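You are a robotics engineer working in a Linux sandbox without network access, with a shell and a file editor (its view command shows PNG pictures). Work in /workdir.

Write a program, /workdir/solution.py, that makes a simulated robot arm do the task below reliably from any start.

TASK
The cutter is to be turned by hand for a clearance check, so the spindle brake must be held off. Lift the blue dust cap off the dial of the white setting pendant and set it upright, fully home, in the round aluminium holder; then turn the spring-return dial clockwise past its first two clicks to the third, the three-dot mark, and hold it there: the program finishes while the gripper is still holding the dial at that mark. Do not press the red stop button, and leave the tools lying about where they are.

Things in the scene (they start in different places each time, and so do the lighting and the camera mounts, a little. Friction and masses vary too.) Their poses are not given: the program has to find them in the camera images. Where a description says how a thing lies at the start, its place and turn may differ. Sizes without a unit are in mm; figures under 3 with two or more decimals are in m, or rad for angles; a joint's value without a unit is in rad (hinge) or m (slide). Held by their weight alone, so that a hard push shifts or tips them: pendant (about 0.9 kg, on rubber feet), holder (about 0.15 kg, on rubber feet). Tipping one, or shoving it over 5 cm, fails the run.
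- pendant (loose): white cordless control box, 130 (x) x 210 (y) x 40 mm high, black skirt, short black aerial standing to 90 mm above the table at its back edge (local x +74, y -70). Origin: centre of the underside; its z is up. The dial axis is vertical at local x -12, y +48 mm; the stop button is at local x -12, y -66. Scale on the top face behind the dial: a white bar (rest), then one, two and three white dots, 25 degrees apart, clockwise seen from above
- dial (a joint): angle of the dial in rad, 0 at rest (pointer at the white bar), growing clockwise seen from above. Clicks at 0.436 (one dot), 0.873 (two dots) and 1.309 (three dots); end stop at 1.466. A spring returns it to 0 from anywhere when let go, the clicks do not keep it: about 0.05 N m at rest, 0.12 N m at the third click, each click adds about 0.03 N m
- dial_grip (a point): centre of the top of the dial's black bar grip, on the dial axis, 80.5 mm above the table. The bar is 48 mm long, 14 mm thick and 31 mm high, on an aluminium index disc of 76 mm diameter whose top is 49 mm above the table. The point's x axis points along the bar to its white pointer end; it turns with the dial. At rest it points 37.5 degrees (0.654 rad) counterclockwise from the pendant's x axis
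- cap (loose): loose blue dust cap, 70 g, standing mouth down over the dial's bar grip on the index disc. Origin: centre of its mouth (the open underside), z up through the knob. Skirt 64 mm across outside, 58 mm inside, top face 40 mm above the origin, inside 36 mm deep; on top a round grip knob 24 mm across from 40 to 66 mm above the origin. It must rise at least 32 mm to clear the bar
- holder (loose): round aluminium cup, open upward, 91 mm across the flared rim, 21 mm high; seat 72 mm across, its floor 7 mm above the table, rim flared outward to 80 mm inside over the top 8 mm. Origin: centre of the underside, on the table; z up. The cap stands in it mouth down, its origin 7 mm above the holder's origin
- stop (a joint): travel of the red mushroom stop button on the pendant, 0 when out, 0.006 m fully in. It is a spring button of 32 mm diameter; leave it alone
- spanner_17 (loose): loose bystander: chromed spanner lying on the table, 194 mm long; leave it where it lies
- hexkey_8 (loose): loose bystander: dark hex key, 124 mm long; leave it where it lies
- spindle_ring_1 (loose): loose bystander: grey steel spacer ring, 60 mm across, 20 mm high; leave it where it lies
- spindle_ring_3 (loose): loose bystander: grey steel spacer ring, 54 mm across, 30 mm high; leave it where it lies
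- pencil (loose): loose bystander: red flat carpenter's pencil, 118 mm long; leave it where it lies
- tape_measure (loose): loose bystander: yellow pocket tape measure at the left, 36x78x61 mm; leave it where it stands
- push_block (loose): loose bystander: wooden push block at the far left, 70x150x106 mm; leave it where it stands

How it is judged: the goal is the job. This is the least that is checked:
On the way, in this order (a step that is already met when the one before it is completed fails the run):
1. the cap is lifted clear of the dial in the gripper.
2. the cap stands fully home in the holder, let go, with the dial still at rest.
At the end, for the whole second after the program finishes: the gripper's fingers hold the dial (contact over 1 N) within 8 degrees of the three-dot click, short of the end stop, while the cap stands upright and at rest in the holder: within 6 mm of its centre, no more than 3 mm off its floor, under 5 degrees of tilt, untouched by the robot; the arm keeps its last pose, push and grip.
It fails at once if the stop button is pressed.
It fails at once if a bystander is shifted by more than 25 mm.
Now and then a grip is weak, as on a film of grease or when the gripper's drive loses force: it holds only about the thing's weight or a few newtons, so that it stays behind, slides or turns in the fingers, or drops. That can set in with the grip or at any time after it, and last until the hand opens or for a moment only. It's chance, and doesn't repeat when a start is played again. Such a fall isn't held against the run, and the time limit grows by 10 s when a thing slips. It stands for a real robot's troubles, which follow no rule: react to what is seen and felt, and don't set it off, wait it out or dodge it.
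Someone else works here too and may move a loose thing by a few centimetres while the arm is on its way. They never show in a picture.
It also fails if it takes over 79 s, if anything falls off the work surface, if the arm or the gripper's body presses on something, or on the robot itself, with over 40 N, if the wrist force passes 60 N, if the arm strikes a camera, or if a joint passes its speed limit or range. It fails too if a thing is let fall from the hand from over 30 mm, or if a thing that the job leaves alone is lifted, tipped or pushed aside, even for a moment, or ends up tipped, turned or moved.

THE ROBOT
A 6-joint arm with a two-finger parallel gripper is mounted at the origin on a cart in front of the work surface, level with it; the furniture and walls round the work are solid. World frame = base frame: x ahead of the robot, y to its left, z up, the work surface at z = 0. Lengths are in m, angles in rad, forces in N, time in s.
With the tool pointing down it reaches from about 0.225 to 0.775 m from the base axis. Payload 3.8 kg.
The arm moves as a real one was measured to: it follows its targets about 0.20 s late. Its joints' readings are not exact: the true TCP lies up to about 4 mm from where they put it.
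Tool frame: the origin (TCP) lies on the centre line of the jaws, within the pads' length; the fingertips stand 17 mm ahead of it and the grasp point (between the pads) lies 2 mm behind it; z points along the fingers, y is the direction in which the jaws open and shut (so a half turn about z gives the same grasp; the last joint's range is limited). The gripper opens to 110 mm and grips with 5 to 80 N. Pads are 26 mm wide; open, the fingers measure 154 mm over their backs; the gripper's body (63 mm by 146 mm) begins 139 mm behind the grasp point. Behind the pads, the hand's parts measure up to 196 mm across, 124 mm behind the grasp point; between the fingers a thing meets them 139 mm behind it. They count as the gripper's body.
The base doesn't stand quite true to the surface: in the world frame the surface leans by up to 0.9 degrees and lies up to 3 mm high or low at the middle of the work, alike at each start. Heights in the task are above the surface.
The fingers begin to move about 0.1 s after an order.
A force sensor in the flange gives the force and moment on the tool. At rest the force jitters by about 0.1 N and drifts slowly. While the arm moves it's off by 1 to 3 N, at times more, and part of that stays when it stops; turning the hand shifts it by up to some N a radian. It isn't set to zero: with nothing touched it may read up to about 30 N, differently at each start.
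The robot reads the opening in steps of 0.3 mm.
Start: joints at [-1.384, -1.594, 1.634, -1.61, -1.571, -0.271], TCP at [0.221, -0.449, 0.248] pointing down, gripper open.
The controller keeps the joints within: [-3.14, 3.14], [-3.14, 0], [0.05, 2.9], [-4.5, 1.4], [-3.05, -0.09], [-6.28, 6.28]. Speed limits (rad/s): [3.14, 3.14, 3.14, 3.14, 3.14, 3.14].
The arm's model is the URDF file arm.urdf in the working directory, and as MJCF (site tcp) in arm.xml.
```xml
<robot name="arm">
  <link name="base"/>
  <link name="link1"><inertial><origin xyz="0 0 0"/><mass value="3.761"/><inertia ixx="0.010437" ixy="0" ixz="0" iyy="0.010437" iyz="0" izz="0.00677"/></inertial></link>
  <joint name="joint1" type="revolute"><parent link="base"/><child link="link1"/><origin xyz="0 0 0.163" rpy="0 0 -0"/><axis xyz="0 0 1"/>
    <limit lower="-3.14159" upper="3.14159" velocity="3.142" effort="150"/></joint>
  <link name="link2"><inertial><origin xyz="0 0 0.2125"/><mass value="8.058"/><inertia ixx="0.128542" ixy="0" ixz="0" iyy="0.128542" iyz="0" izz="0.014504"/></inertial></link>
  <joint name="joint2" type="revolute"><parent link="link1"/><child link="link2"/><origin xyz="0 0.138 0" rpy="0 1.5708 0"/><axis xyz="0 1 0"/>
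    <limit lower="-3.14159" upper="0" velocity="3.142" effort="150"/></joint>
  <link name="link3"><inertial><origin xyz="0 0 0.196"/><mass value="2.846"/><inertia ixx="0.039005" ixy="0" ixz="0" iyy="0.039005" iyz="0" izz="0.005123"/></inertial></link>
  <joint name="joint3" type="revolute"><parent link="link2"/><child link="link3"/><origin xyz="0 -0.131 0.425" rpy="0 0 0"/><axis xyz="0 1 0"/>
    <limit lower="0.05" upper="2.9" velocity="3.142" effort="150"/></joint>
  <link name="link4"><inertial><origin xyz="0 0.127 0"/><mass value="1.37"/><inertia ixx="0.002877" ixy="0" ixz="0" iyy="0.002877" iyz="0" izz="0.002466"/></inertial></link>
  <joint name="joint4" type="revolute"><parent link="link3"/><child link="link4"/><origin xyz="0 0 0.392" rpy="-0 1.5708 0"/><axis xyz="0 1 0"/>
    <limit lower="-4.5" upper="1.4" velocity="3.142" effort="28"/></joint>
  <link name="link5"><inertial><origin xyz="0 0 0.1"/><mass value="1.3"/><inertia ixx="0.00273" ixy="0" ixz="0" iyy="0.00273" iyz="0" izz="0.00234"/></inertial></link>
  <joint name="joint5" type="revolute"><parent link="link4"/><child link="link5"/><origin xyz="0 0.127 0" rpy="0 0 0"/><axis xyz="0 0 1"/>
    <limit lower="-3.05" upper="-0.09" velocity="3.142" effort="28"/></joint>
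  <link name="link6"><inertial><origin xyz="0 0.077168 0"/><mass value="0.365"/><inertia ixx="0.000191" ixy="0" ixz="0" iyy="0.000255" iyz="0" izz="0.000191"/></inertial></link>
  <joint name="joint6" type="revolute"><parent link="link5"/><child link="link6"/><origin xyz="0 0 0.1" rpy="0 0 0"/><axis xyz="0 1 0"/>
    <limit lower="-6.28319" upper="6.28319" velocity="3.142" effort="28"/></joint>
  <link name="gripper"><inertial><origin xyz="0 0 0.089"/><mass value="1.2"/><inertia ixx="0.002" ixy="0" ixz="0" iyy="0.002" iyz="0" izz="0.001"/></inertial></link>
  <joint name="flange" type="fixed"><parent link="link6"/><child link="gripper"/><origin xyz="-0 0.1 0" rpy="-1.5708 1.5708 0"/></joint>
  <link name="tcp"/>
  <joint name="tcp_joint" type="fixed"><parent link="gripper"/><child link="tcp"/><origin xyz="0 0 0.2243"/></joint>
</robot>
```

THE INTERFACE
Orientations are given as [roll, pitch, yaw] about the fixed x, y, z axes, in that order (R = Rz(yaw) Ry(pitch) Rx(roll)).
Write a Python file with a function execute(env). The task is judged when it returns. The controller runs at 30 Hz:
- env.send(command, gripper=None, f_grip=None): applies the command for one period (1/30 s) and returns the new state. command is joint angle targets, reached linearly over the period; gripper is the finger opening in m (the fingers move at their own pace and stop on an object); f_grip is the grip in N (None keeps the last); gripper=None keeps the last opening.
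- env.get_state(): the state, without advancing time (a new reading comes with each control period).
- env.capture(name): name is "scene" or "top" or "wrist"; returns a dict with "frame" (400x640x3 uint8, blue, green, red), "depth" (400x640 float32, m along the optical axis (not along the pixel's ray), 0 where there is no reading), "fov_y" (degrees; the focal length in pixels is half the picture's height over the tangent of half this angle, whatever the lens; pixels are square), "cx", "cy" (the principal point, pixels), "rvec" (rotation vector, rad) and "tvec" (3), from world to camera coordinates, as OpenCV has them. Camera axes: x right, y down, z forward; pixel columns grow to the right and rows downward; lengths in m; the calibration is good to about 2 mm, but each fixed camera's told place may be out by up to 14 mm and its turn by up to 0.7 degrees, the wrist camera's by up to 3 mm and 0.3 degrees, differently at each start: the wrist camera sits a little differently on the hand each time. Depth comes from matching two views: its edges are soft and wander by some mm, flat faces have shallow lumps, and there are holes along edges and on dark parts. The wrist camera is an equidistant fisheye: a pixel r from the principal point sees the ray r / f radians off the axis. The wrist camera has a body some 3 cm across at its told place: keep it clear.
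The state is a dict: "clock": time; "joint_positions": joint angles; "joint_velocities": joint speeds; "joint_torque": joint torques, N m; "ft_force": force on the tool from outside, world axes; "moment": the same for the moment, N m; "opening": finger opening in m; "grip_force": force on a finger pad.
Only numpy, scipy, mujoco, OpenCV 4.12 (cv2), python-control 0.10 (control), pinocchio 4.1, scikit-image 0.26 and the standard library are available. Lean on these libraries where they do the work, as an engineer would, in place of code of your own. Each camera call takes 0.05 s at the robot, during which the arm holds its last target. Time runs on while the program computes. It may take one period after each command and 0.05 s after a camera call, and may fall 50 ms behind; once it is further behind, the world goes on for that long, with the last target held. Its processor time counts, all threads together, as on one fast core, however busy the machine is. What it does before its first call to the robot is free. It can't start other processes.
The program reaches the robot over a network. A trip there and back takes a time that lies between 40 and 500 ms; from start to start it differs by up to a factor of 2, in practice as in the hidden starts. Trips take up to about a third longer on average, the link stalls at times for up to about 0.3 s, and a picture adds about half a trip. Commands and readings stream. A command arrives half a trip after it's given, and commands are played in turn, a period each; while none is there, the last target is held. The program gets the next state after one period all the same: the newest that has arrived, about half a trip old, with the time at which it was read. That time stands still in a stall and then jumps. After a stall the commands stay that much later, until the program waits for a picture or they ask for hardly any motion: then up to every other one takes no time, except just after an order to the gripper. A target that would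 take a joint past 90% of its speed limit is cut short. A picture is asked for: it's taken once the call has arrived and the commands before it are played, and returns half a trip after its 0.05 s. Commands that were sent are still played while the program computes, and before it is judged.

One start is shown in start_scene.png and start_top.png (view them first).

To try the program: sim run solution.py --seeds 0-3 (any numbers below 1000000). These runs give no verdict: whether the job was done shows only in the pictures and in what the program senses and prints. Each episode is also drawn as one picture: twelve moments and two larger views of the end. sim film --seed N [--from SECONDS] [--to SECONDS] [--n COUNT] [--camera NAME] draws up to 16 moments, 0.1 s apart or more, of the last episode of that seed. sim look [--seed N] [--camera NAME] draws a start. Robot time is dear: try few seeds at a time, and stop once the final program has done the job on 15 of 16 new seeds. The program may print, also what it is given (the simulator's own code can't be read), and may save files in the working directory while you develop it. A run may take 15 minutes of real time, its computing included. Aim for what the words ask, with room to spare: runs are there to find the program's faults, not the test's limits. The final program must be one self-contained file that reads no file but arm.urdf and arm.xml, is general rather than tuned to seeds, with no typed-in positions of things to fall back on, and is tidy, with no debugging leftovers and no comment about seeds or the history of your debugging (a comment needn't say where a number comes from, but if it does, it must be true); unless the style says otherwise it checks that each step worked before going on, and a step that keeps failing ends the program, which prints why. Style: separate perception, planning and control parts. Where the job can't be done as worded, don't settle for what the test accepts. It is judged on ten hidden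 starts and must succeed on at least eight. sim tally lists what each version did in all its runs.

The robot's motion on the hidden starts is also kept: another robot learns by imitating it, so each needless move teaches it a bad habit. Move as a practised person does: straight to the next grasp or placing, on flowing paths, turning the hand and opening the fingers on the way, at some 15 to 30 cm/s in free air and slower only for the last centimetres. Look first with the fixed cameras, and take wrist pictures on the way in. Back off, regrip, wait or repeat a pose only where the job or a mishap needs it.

View /workdir/start_scene.png

View /workdir/start_top.png

```bash
cd /workdir; ls -la; cat arm.xml; sim --help; nproc
```

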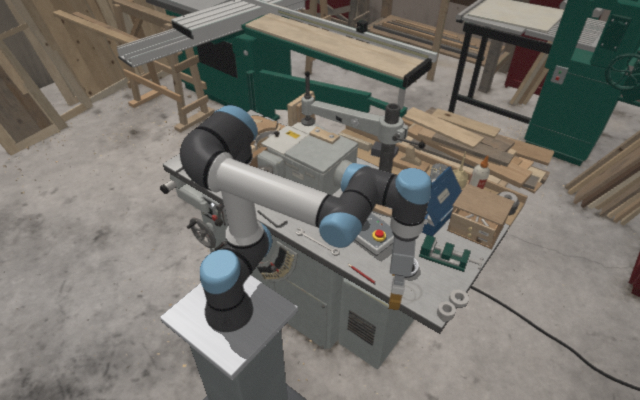

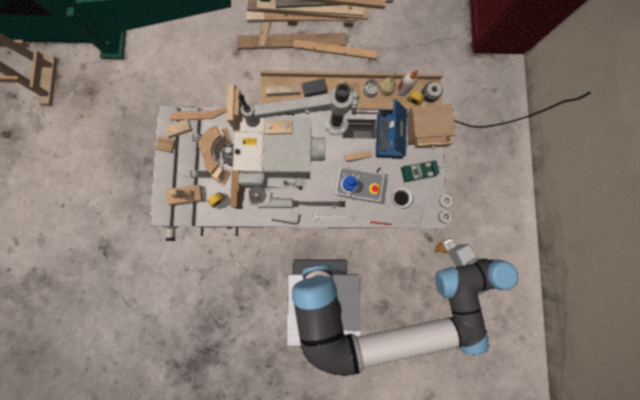

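```text
total 768
drwxr-xr-x  3 agent agent   4096 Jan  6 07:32 .
drwxr-xr-x 23 root  root    4096 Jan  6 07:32 ..
-rw-r--r--  1 agent agent   2853 Jan  1  1970 arm.urdf
-rw-r--r--  1 agent agent   1907 Jan  1  1970 arm.xml
drwxr-xr-x  2 agent agent   4096 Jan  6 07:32 pics
-rw-r--r--  1 agent agent 387404 Jan  1  1970 start_scene.png
-rw-r--r--  1 agent agent 376323 Jan  1  1970 start_top.png
<mujoco model="arm">
  <compiler angle="radian" eulerseq="XYZ"/>
  <worldbody>
    <body name="link1" pos="0 0 0.163" euler="0 0 -0">
      <joint name="joint1" axis="0 0 1" range="-3.14159 3.14159" armature="2.93"/>
      <inertial pos="0 0 0" mass="3.761" fullinertia="0.010437 0.010437 0.00677 0 0 0"/>
      <body name="link2" pos="0 0.138 0" euler="0 1.5708 0">
        <joint name="joint2" axis="0 1 0" range="-3.14159 0" armature="2.94"/>
        <inertial pos="0 0 0.2125" mass="8.058" fullinertia="0.128542 0.128542 0.014504 0 0 0"/>
        <body name="link3" pos="0 -0.131 0.425" euler="0 0 0">
          <joint name="joint3" axis="0 1 0" range="0.05 2.9" armature="2.6"/>
          <inertial pos="0 0 0.196" mass="2.846" fullinertia="0.039005 0.039005 0.005123 0 0 0"/>
          <body name="link4" pos="0 0 0.392" euler="-0 1.5708 0">
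            <joint name="joint4" axis="0 1 0" range="-4.5 1.4" armature="0.307"/>
            <inertial pos="0 0.127 0" mass="1.37" fullinertia="0.002877 0.002877 0.002466 0 0 0"/>
            <body name="link5" pos="0 0.127 0" euler="0 0 0">
              <joint name="joint5" axis="0 0 1" range="-3.05 -0.09" armature="0.302"/>
              <inertial pos="0 0 0.1" mass="1.3" fullinertia="0.00273 0.00273 0.00234 0 0 0"/>
              <body name="link6" pos="0 0 0.1" euler="0 0 0">
                <joint name="joint6" axis="0 1 0" range="-6.28319 6.28319" armature="0.292"/>
                <inertial pos="0 0.077168 0" mass="0.365" fullinertia="0.000191 0.000255 0.000191 0 0 0"/>
                <body name="gripper" pos="-0 0.1 0" euler="-1.5708 1.5708 0">
                  <inertial pos="0 0 0.089" mass="1.2" diaginertia="0.002 0.002 0.001"/>
                  <site name="tcp" pos="0 0 0.2243"/>
                </body>
              </body>
            </body>
          </body>
        </body>
      </body>
    </body>
  </worldbody>
</mujoco>usage: sim [-h] {run,look,film,tally} ...

positional arguments:
  {run,look,film,tally}

options:
  -h, --help            show this help message and exit
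4
```

```bash
cd /workdir; sim run --help; sim look --help; sim film --help; sim tally; ls pics; python -c "import sys;print(sys.version)"; pip list 2>/dev/null
```

```bash
cd /workdir; python -c "
import cv2
a=cv2.imread('start_top.png');print(a.shape)
cv2.imwrite('/tmp/a.png',cv2.resize(a[70:250,200:480],None,fx=5,fy=5,interpolation=cv2.INTER_CUBIC))"
```

View /tmp/a.png

```text
usage: sim run [-h] [--seeds SEEDS] [--film] program

positional arguments:
  program

options:
  -h, --help     show this help message and exit
  --seeds SEEDS
  --film
usage: sim look [-h] [--seed SEED] [--camera CAMERA]

options:
  -h, --help       show this help message and exit
  --seed SEED
  --camera CAMERA
usage: sim film [-h] [--seed SEED] [--from START] [--to STOP] [--n N]
                [--camera CAMERA]

options:
  -h, --help       show this help message and exit
  --seed SEED
  --from START
  --to STOP
  --n N
  --camera CAMERA
no runs yet
3.13.15 (main, Aug  5 2026, 12:25:43) [GCC 15.3.0]
```

```text
(400, 640, 3)
```

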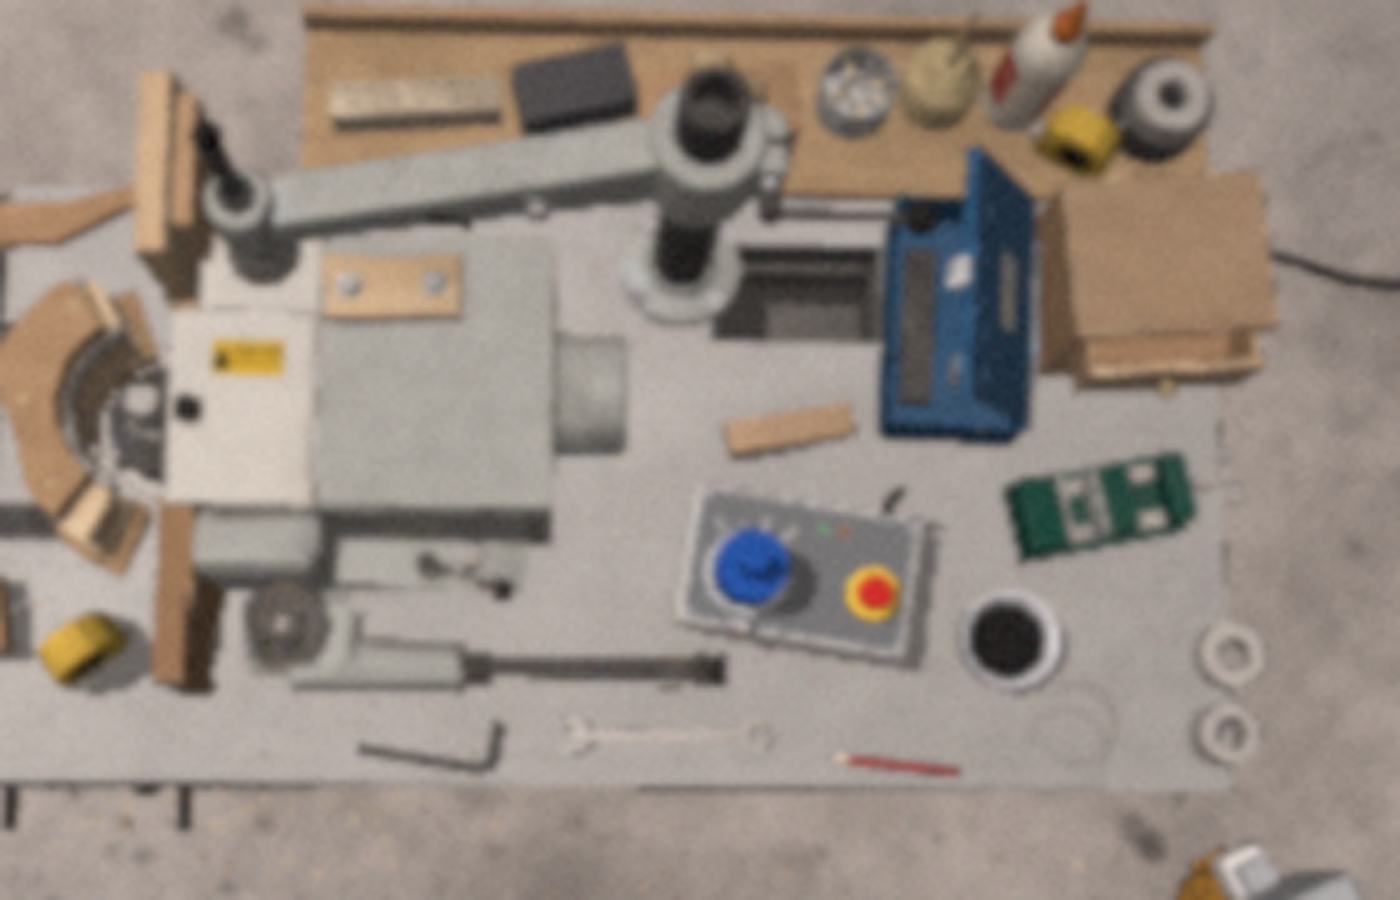

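```bash
cd /workdir; for s in 1 2 3 4 5 6 7 8; do sim look --seed $s --camera top; done; sim look --seed 1 --camera wrist; ls pics
```

```text
picture: /workdir/pics/look_1.png
picture: /workdir/pics/look_2.png
picture: /workdir/pics/look_3.png
picture: /workdir/pics/look_4.png
picture: /workdir/pics/look_5.png
picture: /workdir/pics/look_6.png
picture: /workdir/pics/look_7.png
picture: /workdir/pics/look_8.png
picture: /workdir/pics/look_9.png
look_1.png
look_2.png
look_3.png
look_4.png
look_5.png
look_6.png
look_7.png
look_8.png
look_9.png
```

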